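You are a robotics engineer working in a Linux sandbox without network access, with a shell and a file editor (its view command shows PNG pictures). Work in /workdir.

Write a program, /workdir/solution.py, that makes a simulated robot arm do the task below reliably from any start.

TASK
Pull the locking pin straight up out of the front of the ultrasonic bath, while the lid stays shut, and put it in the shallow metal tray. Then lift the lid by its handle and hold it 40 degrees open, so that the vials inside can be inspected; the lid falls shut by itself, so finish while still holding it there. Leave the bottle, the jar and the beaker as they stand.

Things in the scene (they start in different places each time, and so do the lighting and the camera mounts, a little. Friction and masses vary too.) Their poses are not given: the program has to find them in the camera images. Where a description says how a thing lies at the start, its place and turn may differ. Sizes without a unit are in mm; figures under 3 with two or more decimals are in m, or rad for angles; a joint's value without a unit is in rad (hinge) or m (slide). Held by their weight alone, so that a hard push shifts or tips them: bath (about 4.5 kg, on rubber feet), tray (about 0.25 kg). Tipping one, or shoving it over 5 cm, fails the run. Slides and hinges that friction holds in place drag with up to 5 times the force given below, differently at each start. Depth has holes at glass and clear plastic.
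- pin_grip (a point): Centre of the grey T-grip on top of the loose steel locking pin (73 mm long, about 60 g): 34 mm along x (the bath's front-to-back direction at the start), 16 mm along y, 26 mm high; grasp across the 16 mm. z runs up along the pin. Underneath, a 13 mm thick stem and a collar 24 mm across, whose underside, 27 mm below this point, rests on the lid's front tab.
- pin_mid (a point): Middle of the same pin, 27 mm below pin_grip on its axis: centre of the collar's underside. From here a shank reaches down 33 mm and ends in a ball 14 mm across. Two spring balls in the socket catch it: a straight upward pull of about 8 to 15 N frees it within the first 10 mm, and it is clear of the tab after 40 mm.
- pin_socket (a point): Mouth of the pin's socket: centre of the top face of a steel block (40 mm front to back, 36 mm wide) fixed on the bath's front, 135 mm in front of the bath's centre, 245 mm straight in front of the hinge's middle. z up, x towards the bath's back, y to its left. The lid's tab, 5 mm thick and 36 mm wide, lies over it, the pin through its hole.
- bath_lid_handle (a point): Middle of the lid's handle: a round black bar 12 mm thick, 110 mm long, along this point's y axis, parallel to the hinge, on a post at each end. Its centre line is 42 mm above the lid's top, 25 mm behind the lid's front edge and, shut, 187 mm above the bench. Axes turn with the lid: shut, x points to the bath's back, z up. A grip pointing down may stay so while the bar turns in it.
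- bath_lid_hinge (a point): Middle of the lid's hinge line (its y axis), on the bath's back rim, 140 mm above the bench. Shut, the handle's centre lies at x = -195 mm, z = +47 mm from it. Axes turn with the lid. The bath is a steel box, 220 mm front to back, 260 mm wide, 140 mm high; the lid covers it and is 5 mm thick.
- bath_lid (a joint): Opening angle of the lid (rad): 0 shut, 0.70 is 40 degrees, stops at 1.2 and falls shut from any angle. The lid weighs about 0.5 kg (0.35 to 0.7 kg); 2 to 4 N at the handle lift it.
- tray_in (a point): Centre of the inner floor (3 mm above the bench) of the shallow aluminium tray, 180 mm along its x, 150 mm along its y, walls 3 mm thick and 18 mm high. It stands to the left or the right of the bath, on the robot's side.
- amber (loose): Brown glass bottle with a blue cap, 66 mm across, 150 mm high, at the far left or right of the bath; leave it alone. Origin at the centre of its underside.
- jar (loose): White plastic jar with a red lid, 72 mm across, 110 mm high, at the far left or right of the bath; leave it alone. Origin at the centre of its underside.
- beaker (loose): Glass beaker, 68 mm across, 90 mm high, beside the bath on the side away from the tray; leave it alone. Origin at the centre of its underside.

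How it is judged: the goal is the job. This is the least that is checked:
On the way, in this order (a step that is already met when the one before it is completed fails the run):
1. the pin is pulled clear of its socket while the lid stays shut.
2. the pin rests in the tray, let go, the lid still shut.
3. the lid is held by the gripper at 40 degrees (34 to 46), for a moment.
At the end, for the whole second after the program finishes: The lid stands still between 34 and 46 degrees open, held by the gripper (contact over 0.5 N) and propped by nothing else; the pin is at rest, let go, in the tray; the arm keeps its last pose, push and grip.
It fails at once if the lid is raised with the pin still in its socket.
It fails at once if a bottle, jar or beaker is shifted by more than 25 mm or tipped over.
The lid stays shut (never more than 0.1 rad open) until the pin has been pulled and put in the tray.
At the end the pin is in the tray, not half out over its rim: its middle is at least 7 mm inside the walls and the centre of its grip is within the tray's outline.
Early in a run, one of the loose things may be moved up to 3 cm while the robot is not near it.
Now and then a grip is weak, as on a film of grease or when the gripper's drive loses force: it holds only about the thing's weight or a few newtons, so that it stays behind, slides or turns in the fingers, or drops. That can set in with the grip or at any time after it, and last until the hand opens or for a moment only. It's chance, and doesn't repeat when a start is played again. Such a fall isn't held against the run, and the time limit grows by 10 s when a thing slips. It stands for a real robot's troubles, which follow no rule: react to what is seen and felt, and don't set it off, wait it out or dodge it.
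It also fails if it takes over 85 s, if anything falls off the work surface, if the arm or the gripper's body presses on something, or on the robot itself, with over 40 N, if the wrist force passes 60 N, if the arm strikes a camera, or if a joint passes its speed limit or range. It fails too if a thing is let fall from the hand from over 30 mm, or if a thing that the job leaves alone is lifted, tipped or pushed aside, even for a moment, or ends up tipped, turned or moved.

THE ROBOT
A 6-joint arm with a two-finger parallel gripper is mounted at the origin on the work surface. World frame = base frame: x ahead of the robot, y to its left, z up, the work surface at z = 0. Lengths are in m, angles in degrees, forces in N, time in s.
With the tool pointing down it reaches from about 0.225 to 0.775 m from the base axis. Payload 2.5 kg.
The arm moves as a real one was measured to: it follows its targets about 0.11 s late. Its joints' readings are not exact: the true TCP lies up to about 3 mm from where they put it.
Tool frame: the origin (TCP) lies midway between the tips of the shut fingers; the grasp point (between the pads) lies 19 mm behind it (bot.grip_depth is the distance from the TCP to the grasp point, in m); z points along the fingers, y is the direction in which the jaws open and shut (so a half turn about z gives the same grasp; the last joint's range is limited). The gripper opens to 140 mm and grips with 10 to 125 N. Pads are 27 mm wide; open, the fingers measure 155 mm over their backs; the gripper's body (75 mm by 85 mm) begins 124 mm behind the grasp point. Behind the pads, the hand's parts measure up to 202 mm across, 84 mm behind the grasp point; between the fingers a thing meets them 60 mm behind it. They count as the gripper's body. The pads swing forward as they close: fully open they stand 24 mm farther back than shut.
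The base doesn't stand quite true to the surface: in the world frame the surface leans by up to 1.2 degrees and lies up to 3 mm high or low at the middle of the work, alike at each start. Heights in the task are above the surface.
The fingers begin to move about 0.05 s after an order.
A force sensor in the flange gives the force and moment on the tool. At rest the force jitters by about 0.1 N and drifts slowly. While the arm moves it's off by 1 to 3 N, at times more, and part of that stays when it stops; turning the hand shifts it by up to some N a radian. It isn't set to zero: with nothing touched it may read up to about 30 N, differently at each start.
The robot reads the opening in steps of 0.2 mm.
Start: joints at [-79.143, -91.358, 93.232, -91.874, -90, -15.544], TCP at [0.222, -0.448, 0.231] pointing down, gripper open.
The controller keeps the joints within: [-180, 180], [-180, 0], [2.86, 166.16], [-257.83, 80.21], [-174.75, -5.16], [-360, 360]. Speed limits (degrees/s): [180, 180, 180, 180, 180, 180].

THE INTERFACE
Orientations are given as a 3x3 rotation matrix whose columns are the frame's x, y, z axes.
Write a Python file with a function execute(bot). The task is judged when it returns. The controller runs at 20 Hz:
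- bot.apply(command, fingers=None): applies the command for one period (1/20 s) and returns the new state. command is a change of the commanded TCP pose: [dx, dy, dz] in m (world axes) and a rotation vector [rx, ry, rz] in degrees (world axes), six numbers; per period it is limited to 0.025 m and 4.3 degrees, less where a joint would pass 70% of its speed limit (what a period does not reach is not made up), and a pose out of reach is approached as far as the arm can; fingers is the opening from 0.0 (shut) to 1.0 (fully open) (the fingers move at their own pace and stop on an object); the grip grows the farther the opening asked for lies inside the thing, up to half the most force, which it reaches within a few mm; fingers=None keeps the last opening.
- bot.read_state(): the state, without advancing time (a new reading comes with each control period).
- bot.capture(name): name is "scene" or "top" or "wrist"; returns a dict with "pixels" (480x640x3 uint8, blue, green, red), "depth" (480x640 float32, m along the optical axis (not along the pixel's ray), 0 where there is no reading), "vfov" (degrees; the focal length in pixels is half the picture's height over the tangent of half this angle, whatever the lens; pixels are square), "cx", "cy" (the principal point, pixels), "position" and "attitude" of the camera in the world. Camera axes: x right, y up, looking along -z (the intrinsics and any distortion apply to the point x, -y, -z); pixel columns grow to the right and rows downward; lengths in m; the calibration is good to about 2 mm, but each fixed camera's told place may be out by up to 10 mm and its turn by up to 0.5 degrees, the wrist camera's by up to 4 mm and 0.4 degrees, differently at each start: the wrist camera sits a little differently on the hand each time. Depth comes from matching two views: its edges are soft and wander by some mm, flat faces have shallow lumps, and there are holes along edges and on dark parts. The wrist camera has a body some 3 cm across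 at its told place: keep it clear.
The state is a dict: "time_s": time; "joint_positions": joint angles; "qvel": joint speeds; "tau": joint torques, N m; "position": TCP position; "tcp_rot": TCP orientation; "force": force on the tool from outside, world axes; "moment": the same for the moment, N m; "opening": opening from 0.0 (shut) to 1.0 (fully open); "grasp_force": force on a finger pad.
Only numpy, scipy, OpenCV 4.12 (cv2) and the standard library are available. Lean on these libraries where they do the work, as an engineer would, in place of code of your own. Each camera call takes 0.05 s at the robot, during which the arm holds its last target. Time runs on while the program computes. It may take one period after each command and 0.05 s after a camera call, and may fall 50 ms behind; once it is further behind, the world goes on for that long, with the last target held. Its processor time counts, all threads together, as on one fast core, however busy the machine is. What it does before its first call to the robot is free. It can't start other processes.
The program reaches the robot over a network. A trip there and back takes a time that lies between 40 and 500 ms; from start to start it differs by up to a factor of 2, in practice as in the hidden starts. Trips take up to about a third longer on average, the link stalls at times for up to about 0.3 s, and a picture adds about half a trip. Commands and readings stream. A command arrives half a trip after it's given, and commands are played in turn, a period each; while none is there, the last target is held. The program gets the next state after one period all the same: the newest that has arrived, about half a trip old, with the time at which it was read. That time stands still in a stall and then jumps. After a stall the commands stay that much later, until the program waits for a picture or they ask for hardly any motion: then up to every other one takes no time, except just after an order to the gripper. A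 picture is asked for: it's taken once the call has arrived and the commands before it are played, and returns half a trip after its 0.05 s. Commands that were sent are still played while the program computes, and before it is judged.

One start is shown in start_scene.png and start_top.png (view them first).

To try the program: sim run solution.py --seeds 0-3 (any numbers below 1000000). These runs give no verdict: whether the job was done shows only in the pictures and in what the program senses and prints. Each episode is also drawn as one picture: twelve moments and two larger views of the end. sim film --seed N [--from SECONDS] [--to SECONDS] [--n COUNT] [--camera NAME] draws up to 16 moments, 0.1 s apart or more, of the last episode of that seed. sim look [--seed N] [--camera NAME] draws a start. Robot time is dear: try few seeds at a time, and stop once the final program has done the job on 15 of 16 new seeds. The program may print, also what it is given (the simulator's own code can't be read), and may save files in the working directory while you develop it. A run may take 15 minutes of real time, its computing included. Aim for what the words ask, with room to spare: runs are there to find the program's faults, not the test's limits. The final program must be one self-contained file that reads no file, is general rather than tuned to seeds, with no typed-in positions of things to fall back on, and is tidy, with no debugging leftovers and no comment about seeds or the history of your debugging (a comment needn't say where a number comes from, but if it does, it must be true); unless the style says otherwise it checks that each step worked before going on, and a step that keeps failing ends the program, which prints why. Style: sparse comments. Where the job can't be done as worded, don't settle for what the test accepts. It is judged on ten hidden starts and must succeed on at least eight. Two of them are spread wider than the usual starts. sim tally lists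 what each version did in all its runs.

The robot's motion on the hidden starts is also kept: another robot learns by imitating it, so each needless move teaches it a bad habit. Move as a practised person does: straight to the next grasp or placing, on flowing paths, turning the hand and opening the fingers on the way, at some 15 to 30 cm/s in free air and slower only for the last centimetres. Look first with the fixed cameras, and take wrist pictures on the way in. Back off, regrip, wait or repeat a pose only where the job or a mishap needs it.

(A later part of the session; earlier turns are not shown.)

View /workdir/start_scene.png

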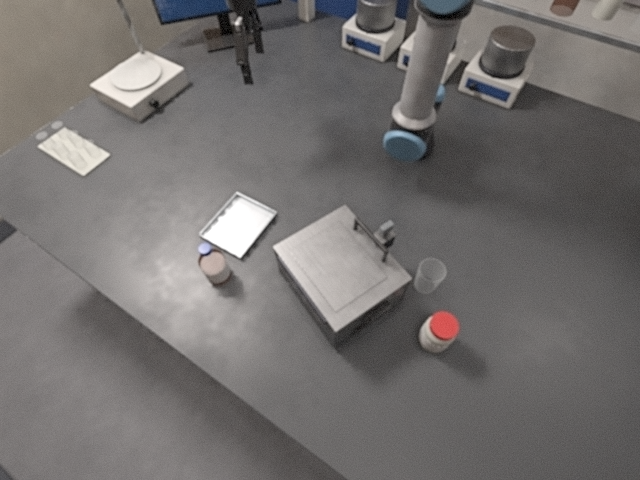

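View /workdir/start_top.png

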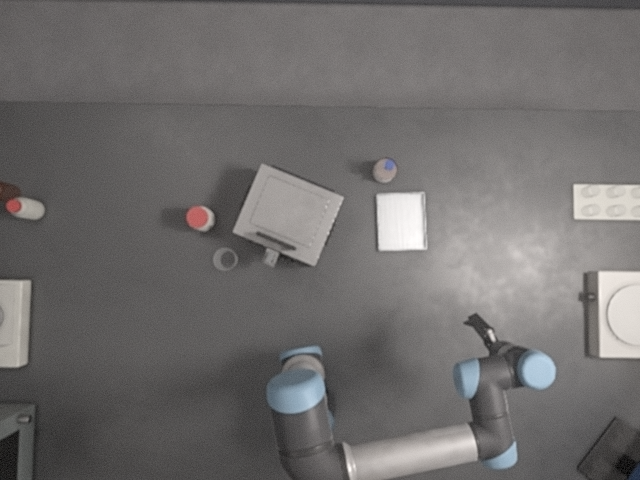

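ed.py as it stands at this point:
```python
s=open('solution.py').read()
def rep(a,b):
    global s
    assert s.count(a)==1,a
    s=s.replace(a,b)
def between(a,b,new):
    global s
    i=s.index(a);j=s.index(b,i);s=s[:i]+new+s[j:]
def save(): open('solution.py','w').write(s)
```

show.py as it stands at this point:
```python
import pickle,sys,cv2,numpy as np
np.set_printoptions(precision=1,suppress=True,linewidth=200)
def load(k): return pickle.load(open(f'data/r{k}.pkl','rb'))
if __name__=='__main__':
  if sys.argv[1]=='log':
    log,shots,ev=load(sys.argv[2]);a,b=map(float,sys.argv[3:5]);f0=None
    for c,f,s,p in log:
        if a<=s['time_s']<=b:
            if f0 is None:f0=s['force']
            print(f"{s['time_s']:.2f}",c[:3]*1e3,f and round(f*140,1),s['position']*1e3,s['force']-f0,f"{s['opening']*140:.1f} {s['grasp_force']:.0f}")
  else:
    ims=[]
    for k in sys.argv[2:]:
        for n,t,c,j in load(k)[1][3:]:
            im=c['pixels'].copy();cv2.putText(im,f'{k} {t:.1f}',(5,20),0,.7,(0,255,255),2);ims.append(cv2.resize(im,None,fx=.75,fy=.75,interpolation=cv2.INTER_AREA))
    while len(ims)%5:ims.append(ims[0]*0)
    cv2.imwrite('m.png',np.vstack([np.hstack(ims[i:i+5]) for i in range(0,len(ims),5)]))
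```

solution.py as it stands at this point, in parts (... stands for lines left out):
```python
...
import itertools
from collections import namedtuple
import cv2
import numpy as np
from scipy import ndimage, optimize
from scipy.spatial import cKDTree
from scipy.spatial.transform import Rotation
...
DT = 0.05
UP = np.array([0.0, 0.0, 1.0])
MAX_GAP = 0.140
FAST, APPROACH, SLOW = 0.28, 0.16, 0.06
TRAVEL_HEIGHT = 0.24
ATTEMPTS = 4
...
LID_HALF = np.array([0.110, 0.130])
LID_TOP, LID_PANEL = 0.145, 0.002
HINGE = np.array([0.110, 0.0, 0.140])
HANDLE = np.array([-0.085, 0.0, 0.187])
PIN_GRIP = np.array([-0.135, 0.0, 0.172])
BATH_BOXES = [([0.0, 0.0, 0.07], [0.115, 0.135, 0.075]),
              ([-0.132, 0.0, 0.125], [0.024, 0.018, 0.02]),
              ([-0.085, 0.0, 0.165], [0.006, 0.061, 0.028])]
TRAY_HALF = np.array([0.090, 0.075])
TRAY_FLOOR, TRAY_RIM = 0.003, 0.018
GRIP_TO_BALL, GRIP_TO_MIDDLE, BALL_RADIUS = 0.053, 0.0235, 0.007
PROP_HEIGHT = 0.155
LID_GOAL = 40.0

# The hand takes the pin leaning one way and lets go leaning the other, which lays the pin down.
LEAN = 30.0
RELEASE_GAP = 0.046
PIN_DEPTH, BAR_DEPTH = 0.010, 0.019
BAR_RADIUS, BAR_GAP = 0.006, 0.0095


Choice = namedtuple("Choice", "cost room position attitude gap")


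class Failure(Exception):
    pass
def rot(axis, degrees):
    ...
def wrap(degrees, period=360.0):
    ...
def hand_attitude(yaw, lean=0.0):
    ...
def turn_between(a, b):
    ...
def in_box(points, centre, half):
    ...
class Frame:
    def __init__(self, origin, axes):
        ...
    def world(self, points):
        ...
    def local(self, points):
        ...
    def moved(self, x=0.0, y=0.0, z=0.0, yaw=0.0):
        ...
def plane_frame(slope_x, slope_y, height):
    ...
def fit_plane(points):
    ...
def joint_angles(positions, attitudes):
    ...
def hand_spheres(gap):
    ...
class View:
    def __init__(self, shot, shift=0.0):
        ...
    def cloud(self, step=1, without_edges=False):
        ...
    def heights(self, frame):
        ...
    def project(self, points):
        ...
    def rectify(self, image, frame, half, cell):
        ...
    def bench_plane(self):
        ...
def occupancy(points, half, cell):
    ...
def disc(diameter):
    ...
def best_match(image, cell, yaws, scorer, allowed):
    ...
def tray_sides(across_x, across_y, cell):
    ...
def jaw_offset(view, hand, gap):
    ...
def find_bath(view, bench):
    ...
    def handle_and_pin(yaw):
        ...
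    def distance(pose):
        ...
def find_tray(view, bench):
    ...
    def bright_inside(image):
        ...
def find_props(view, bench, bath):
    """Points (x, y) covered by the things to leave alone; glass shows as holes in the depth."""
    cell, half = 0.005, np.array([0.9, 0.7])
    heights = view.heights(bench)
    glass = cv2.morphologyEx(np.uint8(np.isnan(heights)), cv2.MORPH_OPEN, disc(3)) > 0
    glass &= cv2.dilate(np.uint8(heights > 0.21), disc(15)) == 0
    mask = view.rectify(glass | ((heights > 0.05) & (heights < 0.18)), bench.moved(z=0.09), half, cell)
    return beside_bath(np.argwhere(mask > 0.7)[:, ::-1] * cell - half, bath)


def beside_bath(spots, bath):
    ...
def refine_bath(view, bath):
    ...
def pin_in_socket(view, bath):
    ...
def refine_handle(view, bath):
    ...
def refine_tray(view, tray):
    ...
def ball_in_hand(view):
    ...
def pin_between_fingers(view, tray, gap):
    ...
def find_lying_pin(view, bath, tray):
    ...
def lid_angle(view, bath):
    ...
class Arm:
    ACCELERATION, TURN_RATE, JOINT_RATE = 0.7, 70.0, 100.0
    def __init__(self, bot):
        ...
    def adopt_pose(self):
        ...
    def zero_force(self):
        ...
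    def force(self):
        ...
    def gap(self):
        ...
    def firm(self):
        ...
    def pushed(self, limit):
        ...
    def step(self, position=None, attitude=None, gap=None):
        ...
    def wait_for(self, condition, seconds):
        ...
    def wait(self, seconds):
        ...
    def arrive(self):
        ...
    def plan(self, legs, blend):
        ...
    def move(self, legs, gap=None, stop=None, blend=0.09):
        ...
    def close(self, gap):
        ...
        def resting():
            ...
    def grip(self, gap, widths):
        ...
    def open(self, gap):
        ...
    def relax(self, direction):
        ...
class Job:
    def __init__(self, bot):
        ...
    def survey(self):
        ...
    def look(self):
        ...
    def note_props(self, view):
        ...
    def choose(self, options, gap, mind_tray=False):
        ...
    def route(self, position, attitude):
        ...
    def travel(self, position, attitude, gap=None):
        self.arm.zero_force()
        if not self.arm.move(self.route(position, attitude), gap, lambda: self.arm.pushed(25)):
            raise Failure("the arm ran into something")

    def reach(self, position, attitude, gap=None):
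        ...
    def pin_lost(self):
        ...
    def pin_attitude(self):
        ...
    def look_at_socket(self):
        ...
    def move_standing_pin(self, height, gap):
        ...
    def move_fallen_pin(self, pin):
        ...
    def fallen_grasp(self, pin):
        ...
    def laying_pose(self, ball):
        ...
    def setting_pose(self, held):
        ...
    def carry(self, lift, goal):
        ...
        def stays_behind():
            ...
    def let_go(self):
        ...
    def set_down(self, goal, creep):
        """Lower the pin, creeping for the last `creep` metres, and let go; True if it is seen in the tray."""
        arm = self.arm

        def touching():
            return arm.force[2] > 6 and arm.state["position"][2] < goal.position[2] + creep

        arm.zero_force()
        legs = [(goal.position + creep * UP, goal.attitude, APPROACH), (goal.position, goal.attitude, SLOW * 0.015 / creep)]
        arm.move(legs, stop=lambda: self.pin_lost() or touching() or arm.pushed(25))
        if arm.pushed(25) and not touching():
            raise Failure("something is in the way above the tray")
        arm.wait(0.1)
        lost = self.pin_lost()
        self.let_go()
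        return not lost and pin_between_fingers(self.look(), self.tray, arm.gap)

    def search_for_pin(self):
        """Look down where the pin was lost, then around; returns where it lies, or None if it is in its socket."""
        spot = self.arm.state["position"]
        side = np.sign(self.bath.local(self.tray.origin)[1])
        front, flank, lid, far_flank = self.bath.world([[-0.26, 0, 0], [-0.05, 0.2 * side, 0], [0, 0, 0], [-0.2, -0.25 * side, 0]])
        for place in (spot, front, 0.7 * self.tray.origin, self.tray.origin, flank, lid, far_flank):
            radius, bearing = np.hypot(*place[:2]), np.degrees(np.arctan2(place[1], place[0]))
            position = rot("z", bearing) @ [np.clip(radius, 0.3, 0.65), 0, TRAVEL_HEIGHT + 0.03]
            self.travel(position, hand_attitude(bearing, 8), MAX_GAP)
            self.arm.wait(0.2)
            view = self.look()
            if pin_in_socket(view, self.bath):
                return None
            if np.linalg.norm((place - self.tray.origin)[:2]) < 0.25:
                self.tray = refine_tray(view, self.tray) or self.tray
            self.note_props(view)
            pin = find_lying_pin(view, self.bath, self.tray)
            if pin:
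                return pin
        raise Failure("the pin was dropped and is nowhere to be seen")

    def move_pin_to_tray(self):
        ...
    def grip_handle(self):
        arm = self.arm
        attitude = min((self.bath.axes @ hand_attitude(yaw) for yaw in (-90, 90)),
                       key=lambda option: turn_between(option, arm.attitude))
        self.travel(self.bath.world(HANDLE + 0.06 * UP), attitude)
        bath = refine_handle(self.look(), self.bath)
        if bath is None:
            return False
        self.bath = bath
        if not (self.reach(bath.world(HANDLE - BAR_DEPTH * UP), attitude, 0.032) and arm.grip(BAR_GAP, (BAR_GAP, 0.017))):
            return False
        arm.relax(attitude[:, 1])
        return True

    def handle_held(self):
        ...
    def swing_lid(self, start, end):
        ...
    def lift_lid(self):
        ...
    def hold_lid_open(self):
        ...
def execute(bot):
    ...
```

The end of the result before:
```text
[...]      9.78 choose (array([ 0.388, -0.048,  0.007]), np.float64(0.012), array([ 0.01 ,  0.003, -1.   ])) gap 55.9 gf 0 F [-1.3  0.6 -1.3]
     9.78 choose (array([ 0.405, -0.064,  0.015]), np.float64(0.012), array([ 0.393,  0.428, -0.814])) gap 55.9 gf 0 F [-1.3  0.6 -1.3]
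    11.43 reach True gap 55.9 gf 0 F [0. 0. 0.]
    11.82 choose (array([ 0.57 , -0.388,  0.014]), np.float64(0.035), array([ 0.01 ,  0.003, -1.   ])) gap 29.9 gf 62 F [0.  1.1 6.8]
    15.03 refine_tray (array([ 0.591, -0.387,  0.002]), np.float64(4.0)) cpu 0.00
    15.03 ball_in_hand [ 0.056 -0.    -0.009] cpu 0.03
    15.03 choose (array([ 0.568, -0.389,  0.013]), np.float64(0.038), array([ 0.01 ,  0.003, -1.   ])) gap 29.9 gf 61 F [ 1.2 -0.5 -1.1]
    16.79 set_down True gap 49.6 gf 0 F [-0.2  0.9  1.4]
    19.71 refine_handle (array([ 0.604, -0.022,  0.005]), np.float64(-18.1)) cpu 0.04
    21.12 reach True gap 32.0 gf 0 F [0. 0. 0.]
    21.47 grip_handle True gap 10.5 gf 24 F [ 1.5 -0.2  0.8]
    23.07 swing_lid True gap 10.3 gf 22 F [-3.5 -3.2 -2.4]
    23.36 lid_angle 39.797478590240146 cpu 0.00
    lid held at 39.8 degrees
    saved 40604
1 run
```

```bash
cd /workdir; python3 - <<'E'
from ed import *
rep("lambda: self.arm.pushed(25)):\n            raise Failure(\"the arm ran","lambda: self.arm.pushed(32)):\n            raise Failure(\"the arm ran")
between("# The hand takes the pin leaning","Choice =",'''# The hand takes the pin leaning one way and lets go leaning the other, which lays the pin down.
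LEAN = 30.0
PIN_DEPTH, BAR_DEPTH = 0.010, 0.019
RELEASE_GAP, BAR_GAP = 0.046, 0.0095

''')
rep("PROP_HEIGHT = 0.155","BAR_RADIUS = 0.006\nPROP_HEIGHT = 0.155")
rep('''        front, flank, lid, far_flank = self.bath.world([[-0.26, 0, 0], [-0.05, 0.2 * side, 0], [0, 0, 0], [-0.2, -0.25 * side, 0]])
''','''        front, flank, lid, far_flank = self.bath.world(
            [[-0.26, 0, 0], [-0.05, 0.2 * side, 0], [0, 0, 0], [-0.2, -0.25 * side, 0]])
''')
rep('''        legs = [(goal.position + creep * UP, goal.attitude, APPROACH), (goal.position, goal.attitude, SLOW * 0.015 / creep)]''',
'''        legs = [(goal.position + creep * UP, goal.attitude, APPROACH),
                (goal.position, goal.attitude, SLOW * 0.015 / creep)]''')
rep('''        if not (self.reach(bath.world(HANDLE - BAR_DEPTH * UP), attitude, 0.032) and arm.grip(BAR_GAP, (BAR_GAP, 0.017))):''',
'''        position = bath.world(HANDLE - BAR_DEPTH * UP)
        if not (self.reach(position, attitude, 0.032) and arm.grip(BAR_GAP, (BAR_GAP, 0.017))):''')
save()
E
awk 'length>122' solution.py; sed -n '/^class Job/,$p' solution.py | head -120; python3 -m pyflakes solution.py; sim run solution.py --seeds 2000-2007
```

```text
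class Job:
    def __init__(self, bot):
        self.bot, self.arm, self.lean = bot, Arm(bot), LEAN

    def survey(self):
        hand = Frame(self.arm.position, self.arm.attitude)
        wrist = View(self.bot.capture("wrist"))
        self.camera_shift = np.array([0, -jaw_offset(wrist, hand, self.arm.gap), 0])
        self.hand_on_camera = Frame(wrist.camera.local(hand.origin - hand.axes @ self.camera_shift),
                                    wrist.camera.axes.T @ hand.axes)
        for _ in range(ATTEMPTS):
            views = [View(self.bot.capture(name)) for name in ("top", "scene")]
            planes = [view.bench_plane() for view in views]
            benches = [plane_frame(*plane) for plane in planes]
            baths = [bath for bath in map(find_bath, views, benches) if bath is not None]
            score, *tray = find_tray(views[0], benches[0])
            if score < 0.6:
                score, *tray = max((score, *tray), find_tray(views[1], benches[1]))
            if baths and score > 0.35:
                break
        else:
            raise Failure("the fixed cameras do not show the " + ("tray" if baths else "bath"))
        own = wrist.bench_plane()
        slopes = np.mean([planes[0], planes[1], own, own], axis=0)[:2]
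        bench = plane_frame(*slopes, own[2] + (own[:2] - slopes) @ hand.origin[:2])
        x, y, yaw = np.mean([bath for bath in baths if abs(bath[2] - baths[0][2]) < 15], axis=0)
        self.bath = bench.moved(x, y, 0, yaw)
        self.tray = bench.moved(tray[0], tray[1], 0, tray[2])
        self.props = find_props(views[0], benches[0], self.bath)

    def look(self):
        shot = self.bot.capture("wrist")
        hand_axes = shot["attitude"] * [1, -1, -1] @ self.hand_on_camera.axes
        view = View(shot, hand_axes @ self.camera_shift)
        view.hand = Frame(view.camera.world(self.hand_on_camera.origin), hand_axes)
        return view

    def note_props(self, view):
        points = view.cloud(4, without_edges=True)
        height, in_hand = self.tray.local(points)[:, 2], view.hand.local(points)
        points = points[(height > 0.045) & (height < PROP_HEIGHT) & ~in_box(in_hand, [0, 0, -0.08], [0.08, 0.11, 0.16])]
        self.props = np.r_[self.props, beside_bath(points[:, :2], self.bath)]

    def choose(self, options, gap, mind_tray=False):
        """The best of (cost, position, attitude) options, given the room around the hand and the arm's reach."""
        costs, positions, attitudes = map(np.array, zip(*options))
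        centres, radii = hand_spheres(gap)
        centres = positions[:, None] + np.einsum("nij,kj->nki", attitudes, centres)
        local = self.bath.local(centres)
        room = [np.linalg.norm(np.maximum(np.abs(local - middle) - half, 0), axis=-1) for middle, half in BATH_BOXES]
        if len(self.props):
            room.append(np.maximum(cKDTree(self.props).query(centres[..., :2])[0], local[..., 2] - PROP_HEIGHT))
        if mind_tray:
            from_wall = np.abs((np.abs(self.tray.local(centres)[..., :2]) - TRAY_HALF).max(axis=-1))
            room.append(np.maximum(from_wall, local[..., 2] - TRAY_RIM) + 0.004)
        room = (np.min(room, axis=0) - radii).min(axis=1)
        elbow = joint_angles(positions, attitudes)[:, 2]
        costs = (costs + 100 * np.maximum(0.03 - room, 0) + 500 * np.maximum(0.008 - room, 0)
                 + 0.2 * np.maximum(np.abs(elbow - 85) - 57, 0))
        best = costs.argmin()
        return Choice(costs[best], room[best], positions[best], attitudes[best], gap)

    def route(self, position, attitude):
        """Legs from here to a pose, over whatever stands between."""
        start, held = self.arm.position, self.arm.attitude
        if np.linalg.norm((position - start)[:2]) < 0.06:
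            return [(position, attitude, FAST)]
        legs = [(np.r_[start[:2], TRAVEL_HEIGHT], held, FAST)] if start[2] < TRAVEL_HEIGHT - 0.03 else []
        if position[2] < TRAVEL_HEIGHT - 0.03:
            legs.append((np.r_[position[:2], TRAVEL_HEIGHT], attitude, FAST))
        return legs + [(position, attitude, FAST)]

    def travel(self, position, attitude, gap=None):
        self.arm.zero_force()
        if not self.arm.move(self.route(position, attitude), gap, lambda: self.arm.pushed(32)):
            raise Failure("the arm ran into something")

    def reach(self, position, attitude, gap=None):
        """Move in along the fingers; on a bump, back out again and return False."""
        arm = self.arm
        start = arm.position, arm.attitude
        arm.zero_force()
        legs = [(position - 0.022 * attitude[:, 2], attitude, APPROACH), (position, attitude, SLOW)]
        if arm.move(legs, gap, lambda: arm.pushed(10)):
            arm.arrive()
            if not arm.pushed(10):
                arm.zero_force()
                return True
        arm.move([(*start, APPROACH)])
        return False

    def pin_lost(self):
        return self.arm.gap < 0.008

    # ---- pin

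    def pin_attitude(self):
        """Attitude for taking the pin, leaning less where the arm would be stretched."""
        top = self.bath.world(PIN_GRIP + 0.09 * UP)
        attitude = self.bath.axes @ hand_attitude(0, self.lean)
        while self.lean > 0 and joint_angles(top[None], attitude[None])[0, 2] < 38:
            self.lean -= 10
            attitude = self.bath.axes @ hand_attitude(0, self.lean)
        return attitude

    def look_at_socket(self):
        for distance in (0.08, 0.10, 0.12):
            attitude = self.pin_attitude()
            self.travel(self.bath.world(PIN_GRIP) - distance * attitude[:, 2], attitude, RELEASE_GAP)
            view = self.look()
            bath = refine_bath(view, self.bath)
            if bath is not None:
                self.bath = bath
                return pin_in_socket(view, bath)
        raise Failure("the wrist camera does not show the lid's edges")

    def move_standing_pin(self, height, gap):
        """Draw the pin from its socket and lay it in the tray; True if it is then seen there."""
        arm = self.arm
        attitude = self.bath.axes @ hand_attitude(0, self.lean)
seed 2000: ran (16.72 s, 0.09 s of it while the program computed)
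  peaks (forces smoothed over 0.04 s; joint_speed as a share of its limit): {'wrist_N': 9.95, 'joint_speed': 0.54}
  printed:
    lid held at 39.9 degrees
seed 2001: ran (18.35 s, 0.08 s of it while the program computed)
  peaks (forces smoothed over 0.04 s; joint_speed as a share of its limit): {'wrist_N': 9.48, 'joint_speed': 0.27}
  printed:
    lid held at 39.9 degrees
seed 2002: ran (16.88 s, 0.08 s of it while the program computed)
  peaks (forces smoothed over 0.04 s; joint_speed as a share of its limit): {'wrist_N': 10.24, 'joint_speed': 0.44}
  printed:
    lid held at 39.9 degrees
seed 2003: ran (16.32 s, 0.07 s of it while the program computed)
  peaks (forces smoothed over 0.04 s; joint_speed as a share of its limit): {'wrist_N': 9.97, 'joint_speed': 0.39}
  printed:
    lid held at 40.0 degrees
seed 2004: ran (17.58 s, 0.06 s of it while the program computed)
  peaks (forces smoothed over 0.04 s; joint_speed as a share of its limit): {'wrist_N': 9.83, 'joint_speed': 0.29}
  printed:
    lid held at 39.9 degrees
seed 2005: ran (16.2 s, 0.05 s of it while the program computed)
  peaks (forces smoothed over 0.04 s; joint_speed as a share of its limit): {'wrist_N': 10.66, 'joint_speed': 0.5}
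  printed:
    lid held at 39.9 degrees
seed 2006: ran (18.67 s, 0.07 s of it while the program computed)
  peaks (forces smoothed over 0.04 s; joint_speed as a share of its limit): {'wrist_N': 10.33, 'joint_speed': 0.34}
  printed:
    lid held at 39.8 degrees
seed 2007: ran (17.05 s, 0.07 s of it while the program computed)
  peaks (forces smoothed over 0.04 s; joint_speed as a share of its limit): {'wrist_N': 9.42, 'joint_speed': 0.55}
  printed:
    lid held at 39.8 degrees
seed 2000 drawn, picture: /workdir/pics/film_35_2000.png
seed 2001 drawn, picture: /workdir/pics/film_35_2001.png
seed 2002 drawn, picture: /workdir/pics/film_35_2002.png
seed 2003 drawn, picture: /workdir/pics/film_35_2003.png
seed 2004 drawn, picture: /workdir/pics/film_35_2004.png
seed 2005 drawn, picture: /workdir/pics/film_35_2005.png
seed 2006 drawn, picture: /workdir/pics/film_35_2006.png
seed 2007 drawn, picture: /workdir/pics/film_35_2007.png
8 run
```

```bash
cd /workdir; cat > ends.py <<'E'
import cv2,numpy as np,sys,glob
ims=[]
for f in sys.argv[1:]:
    im=cv2.imread(f);ims.append(np.hstack([np.vstack([im[0:225,0:300],im[450:675,900:1200]]),im[675:,600:][:, 50:550]]))
cv2.imwrite('m.png',np.vstack([np.hstack(ims[i:i+2]) for i in range(0,len(ims),2)]))
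E
python3 ends.py pics/film_35_200*.png
```

View /workdir/m.png

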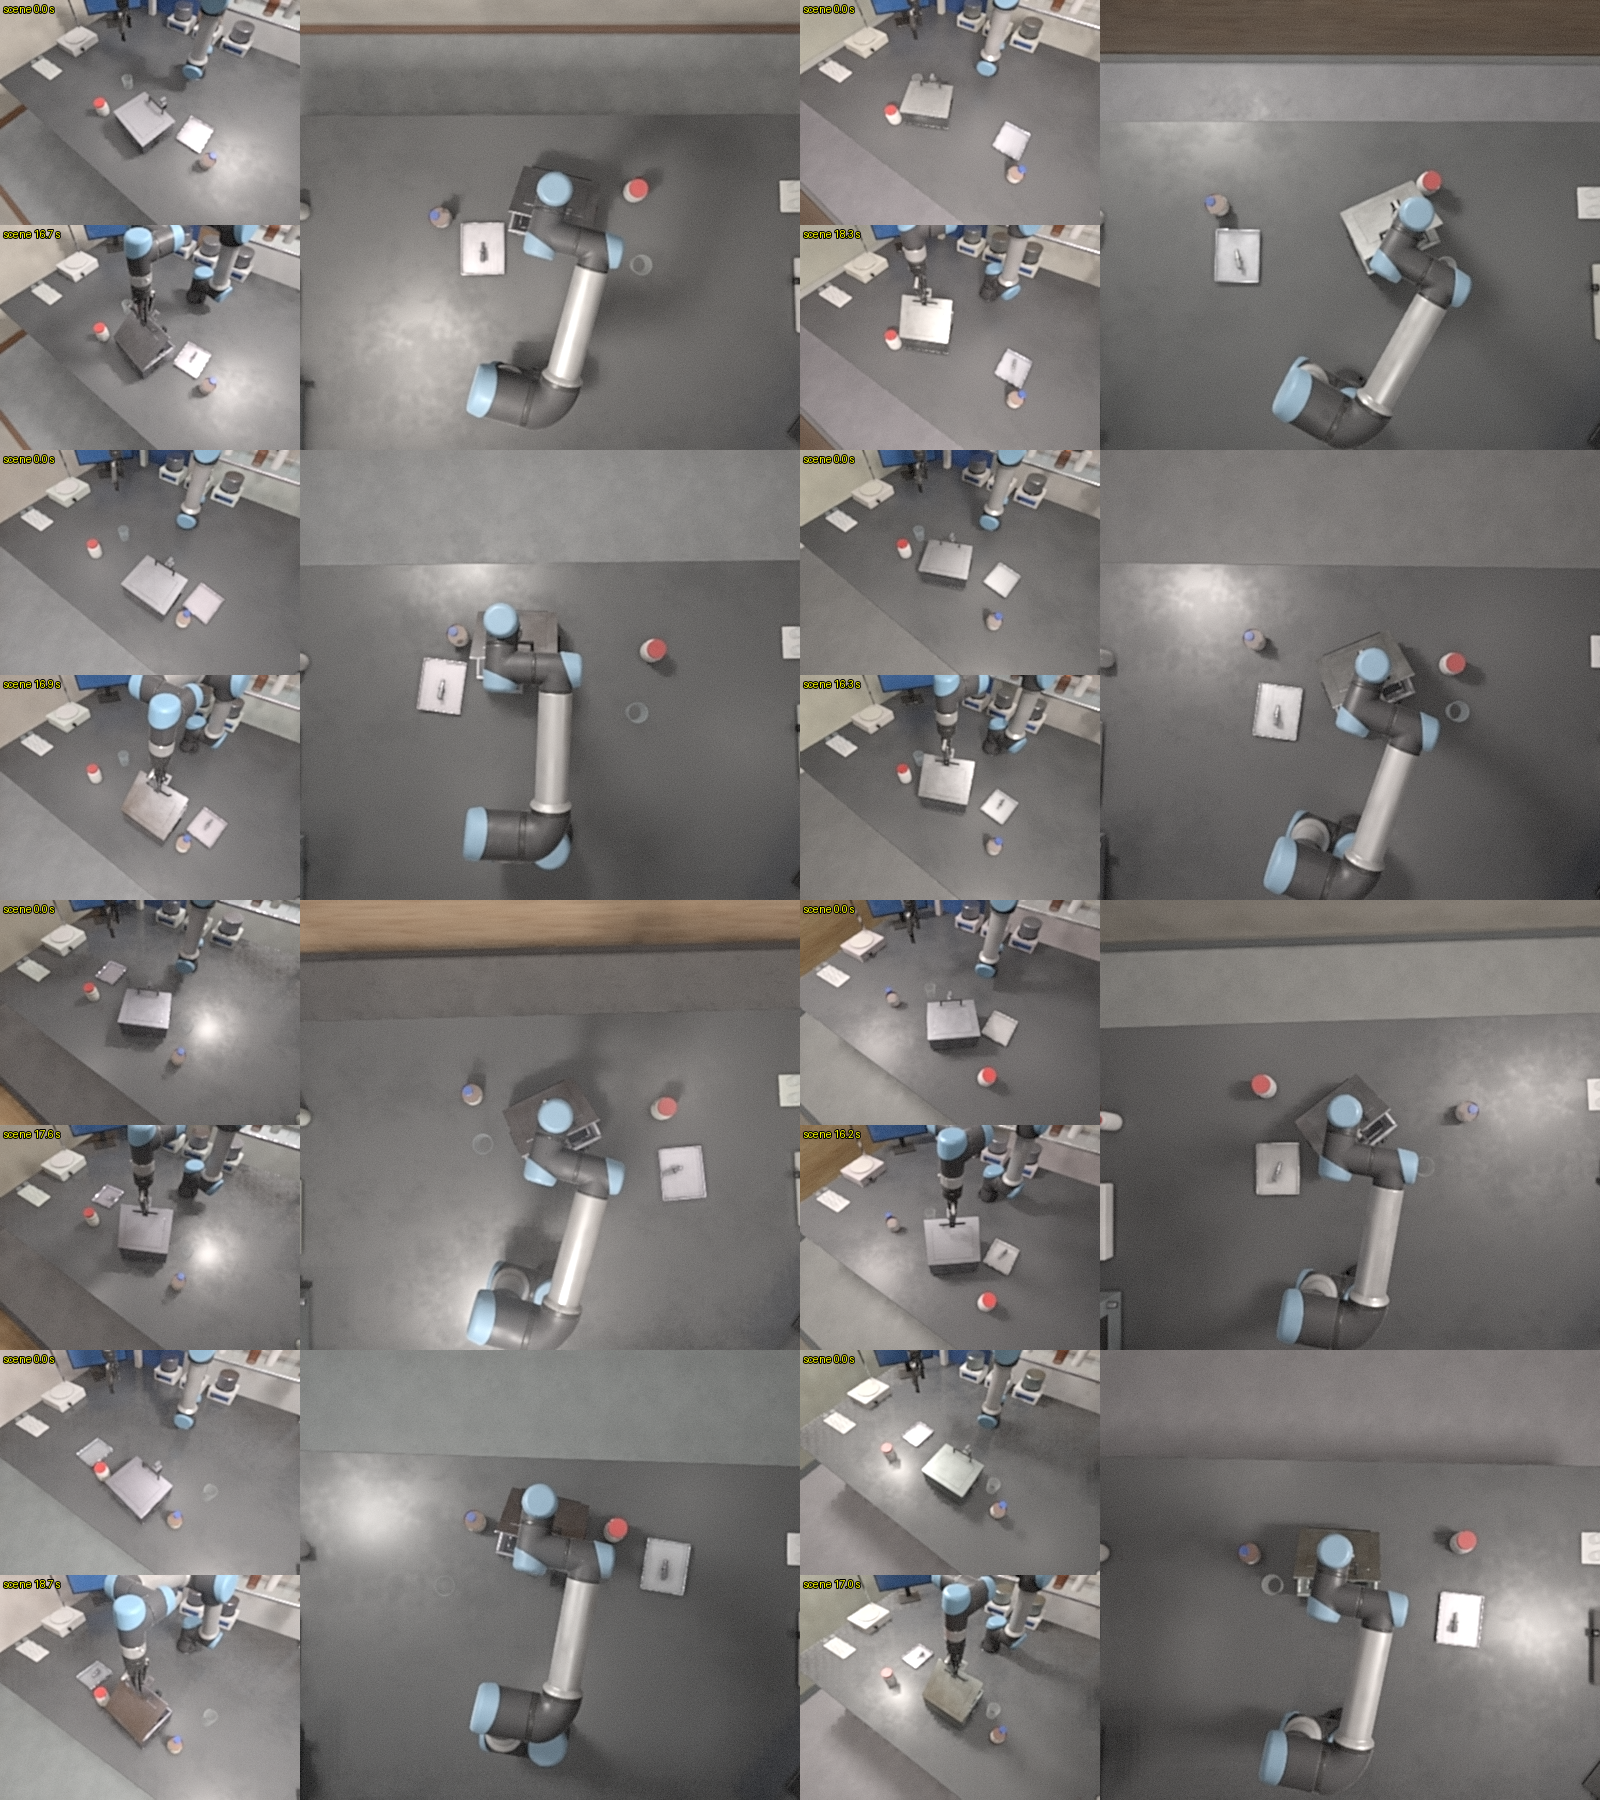

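```bash
cd /workdir; sim film --seed 2004 --from 4.5 --to 12.5 --n 16 --camera top; mkdir -p looks; for s in $(seq 300 379); do p=$(sim look --seed $s --camera top | awk '{print $2}'); mv $p looks/$s.png; done
cat > t9.py <<'E'
from solution import *
import pickle,glob
d=pickle.load(open(sorted(glob.glob('data/c*'))[0],'rb'))['top']
v=View(dict(d,depth=np.ones((480,640),np.float32)));B=plane_frame(0,0,0);cz=v.camera.origin[2]
depth=np.float32(cz/(cz-v.heights(B)))
R=[]
for f in sorted(glob.glob('looks/*.png')):
    im=cv2.imread(f);v=View(dict(d,pixels=im,depth=depth));sc,x,y,yaw=find_tray(v,B)
    cv2.polylines(im,[np.int32(v.project(B.moved(x,y,0,yaw).world(np.array([[1,1,0],[1,-1,0],[-1,-1,0],[-1,1,0]])*[.1,.085,0])))],True,(0,0,255))
    cv2.putText(im,f'{f[6:9]} {sc:.2f}',(110,130),0,.7,(0,255,255),2);R.append((sc,x,y,im[100:380,100:540]))
R.sort(key=lambda r:r[0]);A=np.array([r[:3] for r in R]);print(A[:,0].round(2),A[:,1].min(),A[:,1].max(),abs(A[:,2]).min(),abs(A[:,2]).max())
cv2.imwrite('m.png',np.vstack([np.hstack([r[3] for r in R[i:i+4]]) for i in(0,4,8)]))
E
python3 t9.py; ls -t pics | head -2
```

View /workdir/m.png

```text
picture: /workdir/pics/part_0_2004.png
[0.83 0.85 0.89 0.91 0.91 0.91 0.92 0.93 0.93 0.95 0.95 0.96 0.96 0.96
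 0.96 0.97 0.97 0.97 0.97 0.97 0.97 0.97 0.98 0.98 0.98 0.98 0.98 0.98
 0.98 0.99 0.99 0.99 0.99 0.99 0.99 0.99 0.99 0.99 0.99 0.99 0.99 0.99
 0.99 1.   1.   1.   1.   1.   1.   1.   1.   1.   1.   1.   1.   1.
 1.   1.   1.   1.   1.   1.   1.   1.   1.   1.   1.   1.   1.   1.
 1.   1.   1.   1.   1.   1.   1.   1.   1.   1.  ] 0.29232050464083004 0.5957633351773968 0.19450633720229119 0.47645407037065135
part_0_2004.png
film_35_2007.png
```

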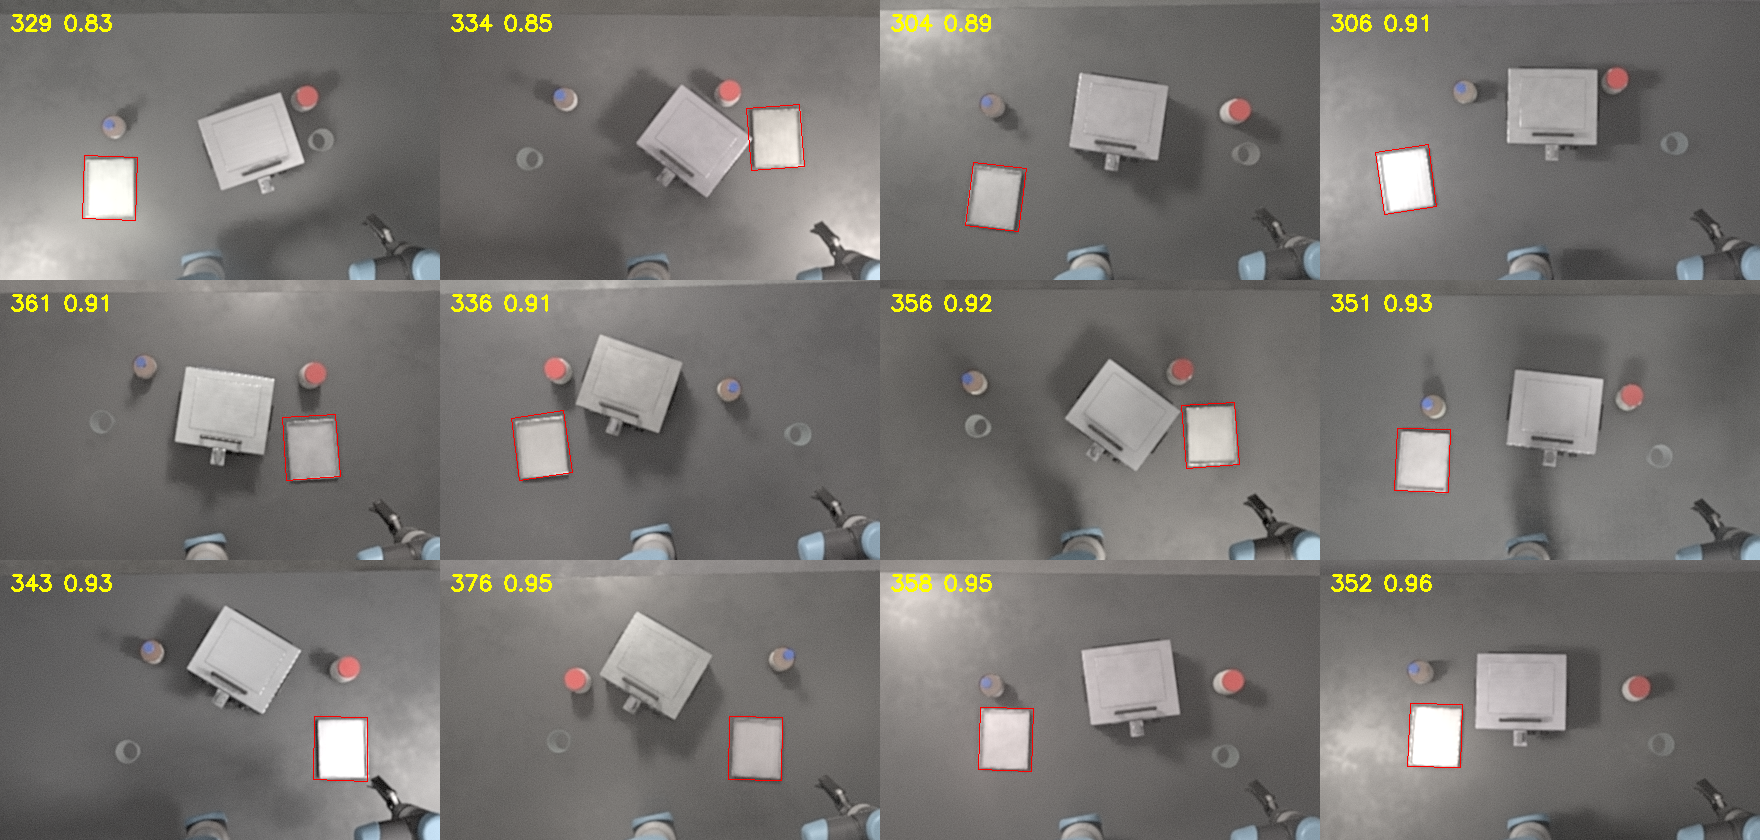

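View /workdir/pics/part_0_2004.png

```bash
cd /workdir; cat > t10.py <<'E'
from solution import *
np.set_printoptions(precision=0,suppress=True,linewidth=200)
j=Job.__new__(Job);B=plane_frame(0,0,0);j.props=np.zeros((0,2));j.lean=30
j.arm=type('A',(),{})();ball=np.array([.0265,0,.036])
for by in(-30,0,30):
  j.bath=B.moved(.62,0,0,by)
  for ty in(-.35,-.27,-.2,.2,.27,.35):
    o=[]
    for tx in(.27,.3,.34,.38):
        j.tray=B.moved(tx,ty);j.arm.attitude=hand_attitude(by,30);c=j.laying_pose(ball)
        q=joint_angles(c.position[None],c.attitude[None])[0]
        o.append(f'yaw{np.degrees(np.arctan2(c.attitude[1,0],c.attitude[0,0])):4.0f} lean{np.degrees(np.arccos(-c.attitude[2,2])):3.0f} q3 {q[2]:.0f} q4 {q[3]:.0f} q5 {q[4]:4.0f}|')
    print(by,ty,*o)
E
python3 t10.py
```

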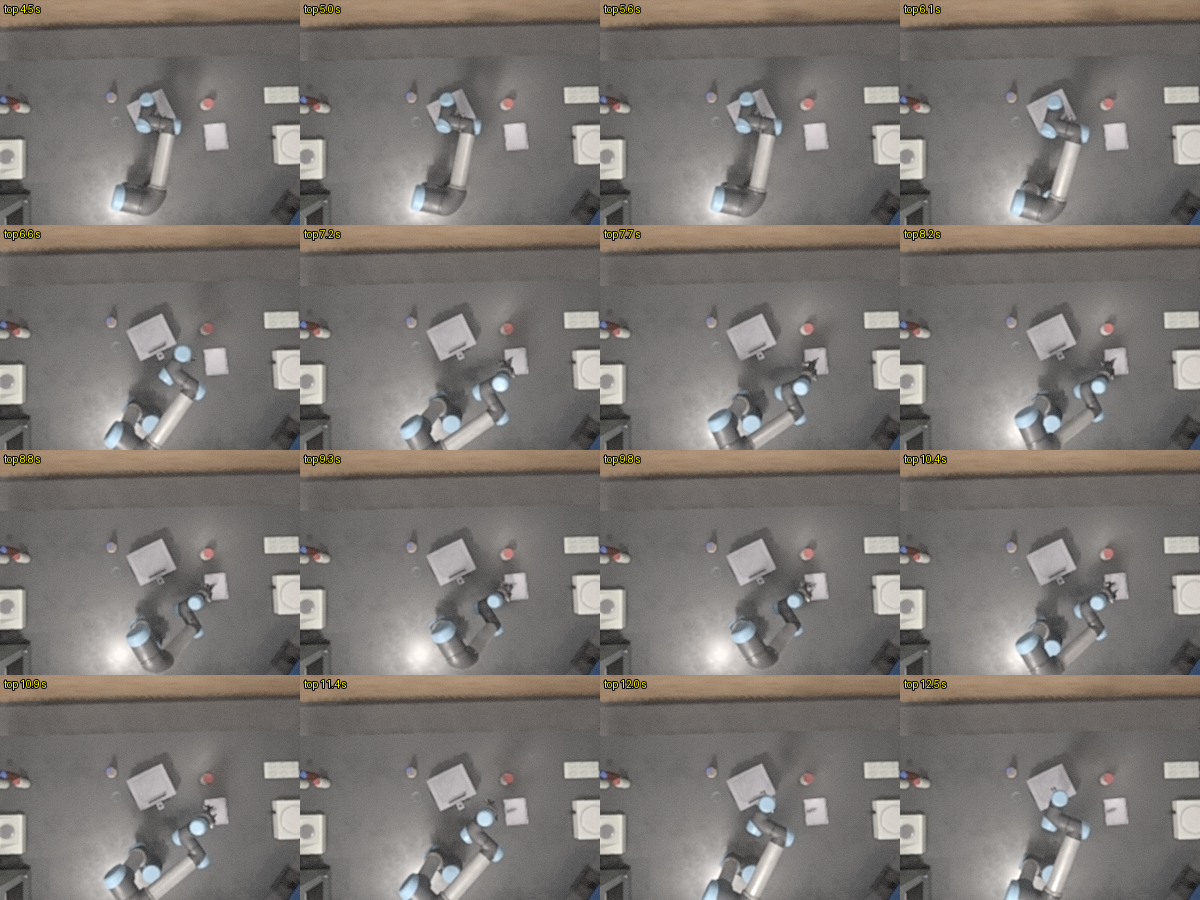

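```text
-30 -0.35 yaw   0 lean 30 q3 139 q4 -123 q5  -60| yaw   0 lean 30 q3 138 q4 -127 q5  -60| yaw   0 lean 30 q3 137 q4 -133 q5  -60| yaw -15 lean 30 q3 141 q4 -150 q5  -63|
-30 -0.27 yaw  15 lean 30 q3 140 q4 -111 q5  -63| yaw  15 lean 30 q3 140 q4 -115 q5  -62| yaw  15 lean 30 q3 139 q4 -122 q5  -61| yaw  15 lean 30 q3 137 q4 -127 q5  -60|
-30 -0.2 yaw  30 lean 30 q3 141 q4 -102 q5  -66| yaw  30 lean 30 q3 141 q4 -107 q5  -64| yaw  30 lean 30 q3 139 q4 -113 q5  -63| yaw  30 lean 30 q3 137 q4 -119 q5  -61|
-30 0.2 yaw -45 lean 30 q3 139 q4 -129 q5 -120| yaw -45 lean 30 q3 137 q4 -133 q5 -120| yaw -45 lean 30 q3 135 q4 -136 q5 -120| yaw -30 lean 30 q3 140 q4 -151 q5 -116|
-30 0.27 yaw -30 lean 30 q3 137 q4 -136 q5 -120| yaw -30 lean 30 q3 136 q4 -139 q5 -120| yaw -15 lean 30 q3 142 q4 -155 q5 -115| yaw -15 lean 30 q3 139 q4 -158 q5 -114|
-30 0.35 yaw -15 lean 30 q3 134 q4 -144 q5 -119| yaw -15 lean 30 q3 133 q4 -146 q5 -118| yaw -15 lean 30 q3 131 q4 -149 q5 -117| yaw -15 lean 30 q3 129 q4 -152 q5 -116|
0 -0.35 yaw   0 lean 30 q3 139 q4 -123 q5  -60| yaw   0 lean 30 q3 138 q4 -127 q5  -60| yaw   0 lean 30 q3 137 q4 -133 q5  -60| yaw   0 lean 30 q3 135 q4 -138 q5  -60|
0 -0.27 yaw  15 lean 30 q3 140 q4 -111 q5  -63| yaw  15 lean 30 q3 140 q4 -115 q5  -62| yaw  15 lean 30 q3 139 q4 -122 q5  -61| yaw  15 lean 30 q3 137 q4 -127 q5  -60|
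0 -0.2 yaw  30 lean 30 q3 141 q4 -102 q5  -66| yaw  30 lean 30 q3 141 q4 -107 q5  -64| yaw  30 lean 30 q3 139 q4 -113 q5  -63| yaw  30 lean 30 q3 137 q4 -119 q5  -61|
0 0.2 yaw -45 lean 30 q3 139 q4 -129 q5 -120| yaw -45 lean 30 q3 137 q4 -133 q5 -120| yaw -30 lean 30 q3 143 q4 -148 q5 -117| yaw -30 lean 30 q3 140 q4 -151 q5 -116|
0 0.27 yaw -30 lean 30 q3 137 q4 -136 q5 -120| yaw -30 lean 30 q3 136 q4 -139 q5 -120| yaw -15 lean 30 q3 142 q4 -155 q5 -115| yaw -15 lean 30 q3 139 q4 -158 q5 -114|
0 0.35 yaw   0 lean 30 q3 141 q4 -156 q5 -114| yaw   0 lean 30 q3 140 q4 -158 q5 -113| yaw   0 lean 30 q3 138 q4 -161 q5 -111| yaw   0 lean 30 q3 136 q4 -163 q5 -110|
30 -0.35 yaw  15 lean 30 q3 131 q4 -115 q5  -62| yaw  15 lean 30 q3 130 q4 -118 q5  -62| yaw  15 lean 30 q3 129 q4 -122 q5  -61| yaw  15 lean 30 q3 127 q4 -126 q5  -60|
30 -0.27 yaw  15 lean 30 q3 140 q4 -111 q5  -63| yaw  15 lean 30 q3 140 q4 -115 q5  -62| yaw  15 lean 30 q3 139 q4 -122 q5  -61| yaw  15 lean 30 q3 137 q4 -127 q5  -60|
30 -0.2 yaw  30 lean 30 q3 141 q4 -102 q5  -66| yaw  30 lean 30 q3 141 q4 -107 q5  -64| yaw  30 lean 30 q3 139 q4 -113 q5  -63| yaw  30 lean 30 q3 137 q4 -119 q5  -61|
30 0.2 yaw -45 lean 30 q3 139 q4 -129 q5 -120| yaw -45 lean 30 q3 137 q4 -133 q5 -120| yaw -30 lean 30 q3 143 q4 -148 q5 -117| yaw -30 lean 30 q3 140 q4 -151 q5 -116|
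30 0.27 yaw -30 lean 30 q3 137 q4 -136 q5 -120| yaw -15 lean 30 q3 144 q4 -151 q5 -116| yaw -15 lean 30 q3 142 q4 -155 q5 -115| yaw -15 lean 30 q3 139 q4 -158 q5 -114|
30 0.35 yaw   0 lean 30 q3 141 q4 -156 q5 -114| yaw   0 lean 30 q3 140 q4 -158 q5 -113| yaw   0 lean 30 q3 138 q4 -161 q5 -111| yaw  15 lean 30 q3 142 q4 -170 q5 -100|
```

```bash
cd /workdir; cat > t11.py <<'E'
exec(open('t3.py').read().split('for f in')[0])
from show import load
for f in sorted(glob.glob('data/r*')):
    log,shots,_=pickle.load(open(f,'rb'));d={n:c for n,t,c,j in shots[:3]};d['s']=log[0][2];j=Job(B(d));j.survey()
    P=j.props;lab,n=ndimage.label(cv2.dilate(occupancy(P,(.9,.7),.005),disc(5)));idx=np.round(P/.005).astype(int)+[180,140];L=lab[idx[:,1],idx[:,0]]
    print(f,[(int((L==k).sum()),*P[L==k].mean(0).round(2).tolist()) for k in range(1,n+1) if P[L==k,0].mean()>.12])
E
python3 t11.py | cut -c1-260; python3 - <<'E'
from ed import *
between("    glass &= cv2.dilate","    return beside_bath(np.argwhere",'''    arm = cv2.dilate(np.uint8(heights > 0.21), disc(15)) > 0
    labels, _ = ndimage.label((glass | ((heights > 0.05) & (heights < 0.18))) & ~arm, np.ones((3, 3)))
    things = (labels > 0) & (np.bincount(labels.ravel())[labels] > 40)
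    mask = view.rectify(things, bench.moved(z=0.09), half, cell)
''')
save()
E
echo; python3 t11.py | cut -c1-260
```

```text
data/r39333.pkl [(4, 0.29, -0.52), (7, 0.23, -0.5), (111, 0.42, -0.45), (2, 0.29, -0.45), (138, 0.6, -0.38), (2, 0.15, -0.4), (21, 0.2, -0.01), (6, 0.19, 0.07), (5, 0.16, 0.09), (182, 0.63, 0.38)]
data/r39509.pkl [(1, 0.21, -0.57), (4, 0.23, -0.52), (8, 0.9, -0.5), (8, 0.28, -0.45), (3, 0.17, -0.42), (98, 0.51, -0.37), (160, 0.59, -0.24), (1, 0.9, -0.07), (31, 0.16, 0.05), (4, 0.9, 0.05), (1, 0.55, 0.19), (147, 0.61, 0.36), (5, 0.9, 0.34)]
data/r39846.pkl [(1, 0.16, -0.7), (2, 0.19, -0.66), (3, 0.21, -0.62), (4, 0.3, -0.48), (3, 0.24, -0.48), (1, 0.17, -0.46), (55, 0.43, -0.26), (167, 0.63, -0.2), (2, 0.43, -0.21), (1, 0.14, -0.02), (1, 0.19, 0.01), (2, 0.18, 0.09), (143, 0.67, 0.31)]
data/r40604.pkl [(32, 0.9, -0.62), (4, 0.18, -0.66), (2, 0.21, -0.55), (2, 0.25, -0.53), (1, 0.29, -0.46), (3, 0.9, -0.41), (4, 0.9, -0.37), (209, 0.62, -0.26), (21, 0.9, -0.23), (4, 0.9, -0.12), (3, 0.9, -0.06), (6, 0.19, -0.03), (11, 0.9, -0.0), (2, 0.9, 0.0
data/r40903.pkl [(2, 0.2, -0.65), (1, 0.18, -0.5), (4, 0.28, -0.5), (1, 0.17, -0.44), (138, 0.6, -0.35), (16, 0.19, -0.02), (3, 0.2, 0.02), (1, 0.19, 0.05), (18, 0.17, 0.09), (77, 0.53, 0.32), (169, 0.67, 0.36)]
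data/r40976.pkl [(1, 0.19, -0.7), (7, 0.22, -0.62), (3, 0.25, -0.48), (146, 0.6, -0.41), (2, 0.18, -0.02), (4, 0.77, 0.11), (10, 0.18, 0.1), (3, 0.46, 0.23), (59, 0.47, 0.28), (173, 0.6, 0.37)]
data/r41090.pkl [(1, 0.24, -0.55), (1, 0.28, -0.52), (2, 0.27, -0.45), (179, 0.63, -0.23), (10, 0.2, -0.0), (1, 0.15, 0.1), (9, 0.38, 0.26), (59, 0.37, 0.31), (160, 0.62, 0.43)]
data/r42339.pkl [(171, 0.73, -0.24), (7, 0.18, -0.03), (10, 0.14, 0.09), (7, 0.57, 0.2), (63, 0.6, 0.24), (150, 0.64, 0.35)]
data/r42839.pkl [(1, 0.17, -0.7), (16, 0.22, -0.6), (9, 0.29, -0.5), (150, 0.63, -0.35), (8, 0.17, -0.03), (1, 0.17, 0.07), (48, 0.52, 0.22), (148, 0.68, 0.33)]
data/r43409.pkl [(1, 0.21, -0.6), (2, 0.21, -0.5), (1, 0.3, -0.48), (141, 0.62, -0.26), (23, 0.19, -0.01), (6, 0.16, 0.09), (145, 0.57, 0.28), (82, 0.48, 0.31)]
data/r43515.pkl [(2, 0.16, -0.69), (1, 0.19, -0.65), (150, 0.65, -0.42), (90, 0.5, -0.34), (11, 0.18, -0.01), (12, 0.19, 0.06), (1, 0.15, 0.1), (169, 0.61, 0.3)]

data/r39333.pkl [(111, 0.42, -0.45), (138, 0.6, -0.38), (182, 0.63, 0.38)]
data/r39509.pkl [(8, 0.9, -0.5), (98, 0.51, -0.37), (160, 0.59, -0.24), (1, 0.9, -0.07), (4, 0.9, 0.05), (1, 0.55, 0.19), (147, 0.61, 0.36), (5, 0.9, 0.34)]
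data/r39846.pkl [(55, 0.43, -0.26), (167, 0.63, -0.2), (143, 0.67, 0.31)]
data/r40604.pkl [(32, 0.9, -0.62), (3, 0.9, -0.41), (4, 0.9, -0.37), (209, 0.62, -0.26), (21, 0.9, -0.23), (4, 0.9, -0.12), (3, 0.9, -0.06), (11, 0.9, -0.0), (2, 0.9, 0.06), (1, 0.9, 0.11), (6, 0.9, 0.23), (60, 0.36, 0.26), (138, 0.63, 0.26), (5, 0.9, 0.4), (1
data/r40903.pkl [(138, 0.6, -0.35), (77, 0.53, 0.32), (169, 0.67, 0.36)]
data/r40976.pkl [(146, 0.6, -0.41), (4, 0.77, 0.11), (59, 0.47, 0.28), (173, 0.6, 0.37)]
data/r41090.pkl [(179, 0.63, -0.23), (59, 0.37, 0.31), (160, 0.62, 0.43)]
data/r42339.pkl [(171, 0.73, -0.24), (63, 0.6, 0.24), (150, 0.64, 0.35)]
data/r42839.pkl [(13, 0.21, -0.61), (150, 0.63, -0.35), (48, 0.52, 0.22), (148, 0.68, 0.33)]
data/r43409.pkl [(141, 0.62, -0.26), (145, 0.57, 0.28), (82, 0.48, 0.31)]
data/r43515.pkl [(150, 0.65, -0.42), (90, 0.5, -0.34), (169, 0.61, 0.3)]
```

```bash
cd /workdir; sed -i 's/heights > 0.21), disc(15))/heights > 0.21), disc(21))/' solution.py; cat > t12.py <<'E'
from solution import *
np.set_printoptions(precision=3,suppress=True,linewidth=200)
r=np.random.default_rng(0);B=plane_frame(0,0,0);Q=[];W=[];rooms=[];leans=[]
class Bot:
    def read_state(s):return dict(position=np.array([.222,-.448,.231]),tcp_rot=hand_attitude(-63.6),force=np.zeros(3),opening=1)
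for i in range(300):
    j=Job(Bot());j.props=np.zeros((0,2));j.bath=B.moved(r.uniform(.52,.72),r.uniform(-.17,.17),0,r.uniform(-45,45))
    j.tray=B.moved(r.uniform(.26,.63),r.choice([-1,1])*r.uniform(.18,.52),0,r.uniform(-15,15))
    c=j.bath.local(j.tray.world(np.array([[x,y,0] for x in np.linspace(-.09,.09,7) for y in np.linspace(-.075,.075,7)])))
    if in_box(c[:,:2],[-.015,0],[.14,.15]).any():continue
    a=j.arm;P=[]
    def go(l):
        for p,R in a.plan(l,.09):P.append((p,R))
        a.position,a.attitude=P[-1]
    R=j.pin_attitude();g=j.bath.world(PIN_GRIP);leans.append(j.lean);go(j.route(g-.08*R[:,2],R));p=g+.01*R[:,2];go([(p,R,.1)])
    ball=Frame(p,R).local(g-.053*UP);c=j.laying_pose(ball);rooms.append(c.room);n0=len(P)
    go([(p+h*UP,R,v) for h,v in((.012,.04),(.052,.12),(.095,FAST))]+[(np.r_[c.position[:2],.24],c.attitude,FAST),(c.position+.085*UP,c.attitude,FAST)]);go([(c.position,c.attitude,.1)]);n1=len(P)
    R2=min((j.bath.axes@hand_attitude(y) for y in(-90,90)),key=lambda o:turn_between(o,a.attitude));go(j.route(j.bath.world(HANDLE+.06*UP),R2));n2=len(P)
    go([(j.bath.world(HINGE+rot('y',40)@(HANDLE-HINGE)),R2,.1)])
    p,R=map(np.array,zip(*P));q=joint_angles(p,R);Q.append(np.r_[q.min(0),q.max(0),abs(np.diff(q,axis=0)).max()*20])
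    cen,rad=hand_spheres(.046);L=j.bath.local(p[n0:n2,None]+np.einsum('nij,kj->nki',R[n0:n2],cen))
    room=(np.min([np.linalg.norm(np.maximum(abs(L-m)-h,0),axis=-1) for m,h in BATH_BOXES],0)-rad)[15:].min()
    Lb=j.bath.local(p[n0:n1]+R[n0:n1]@ball);Lb=Lb[np.hypot(Lb[:,0]+.135,Lb[:,1])>.001]
    W.append([room,(np.min([np.linalg.norm(np.maximum(abs(Lb-m)-h,0),axis=-1) for m,h in BATH_BOXES],0)-.007).min()])
Q=np.array(Q);print(len(Q),Q[:,:6].min(0),Q[:,6:].max(0),np.sort(W,0)[:5].T,min(rooms),np.unique(leans,return_counts=True))
E
python3 t12.py
```

```text
254 [-107.626 -124.571   28.282 -189.357 -129.636 -136.168] [ 65.944 -45.478 143.571 -43.098 -50.013 128.018  99.999] [[0.041 0.042 0.047 0.048 0.048]
 [0.012 0.012 0.012 0.012 0.012]] 0.04065423615942977 (array([20., 30.]), array([ 40, 214]))
```

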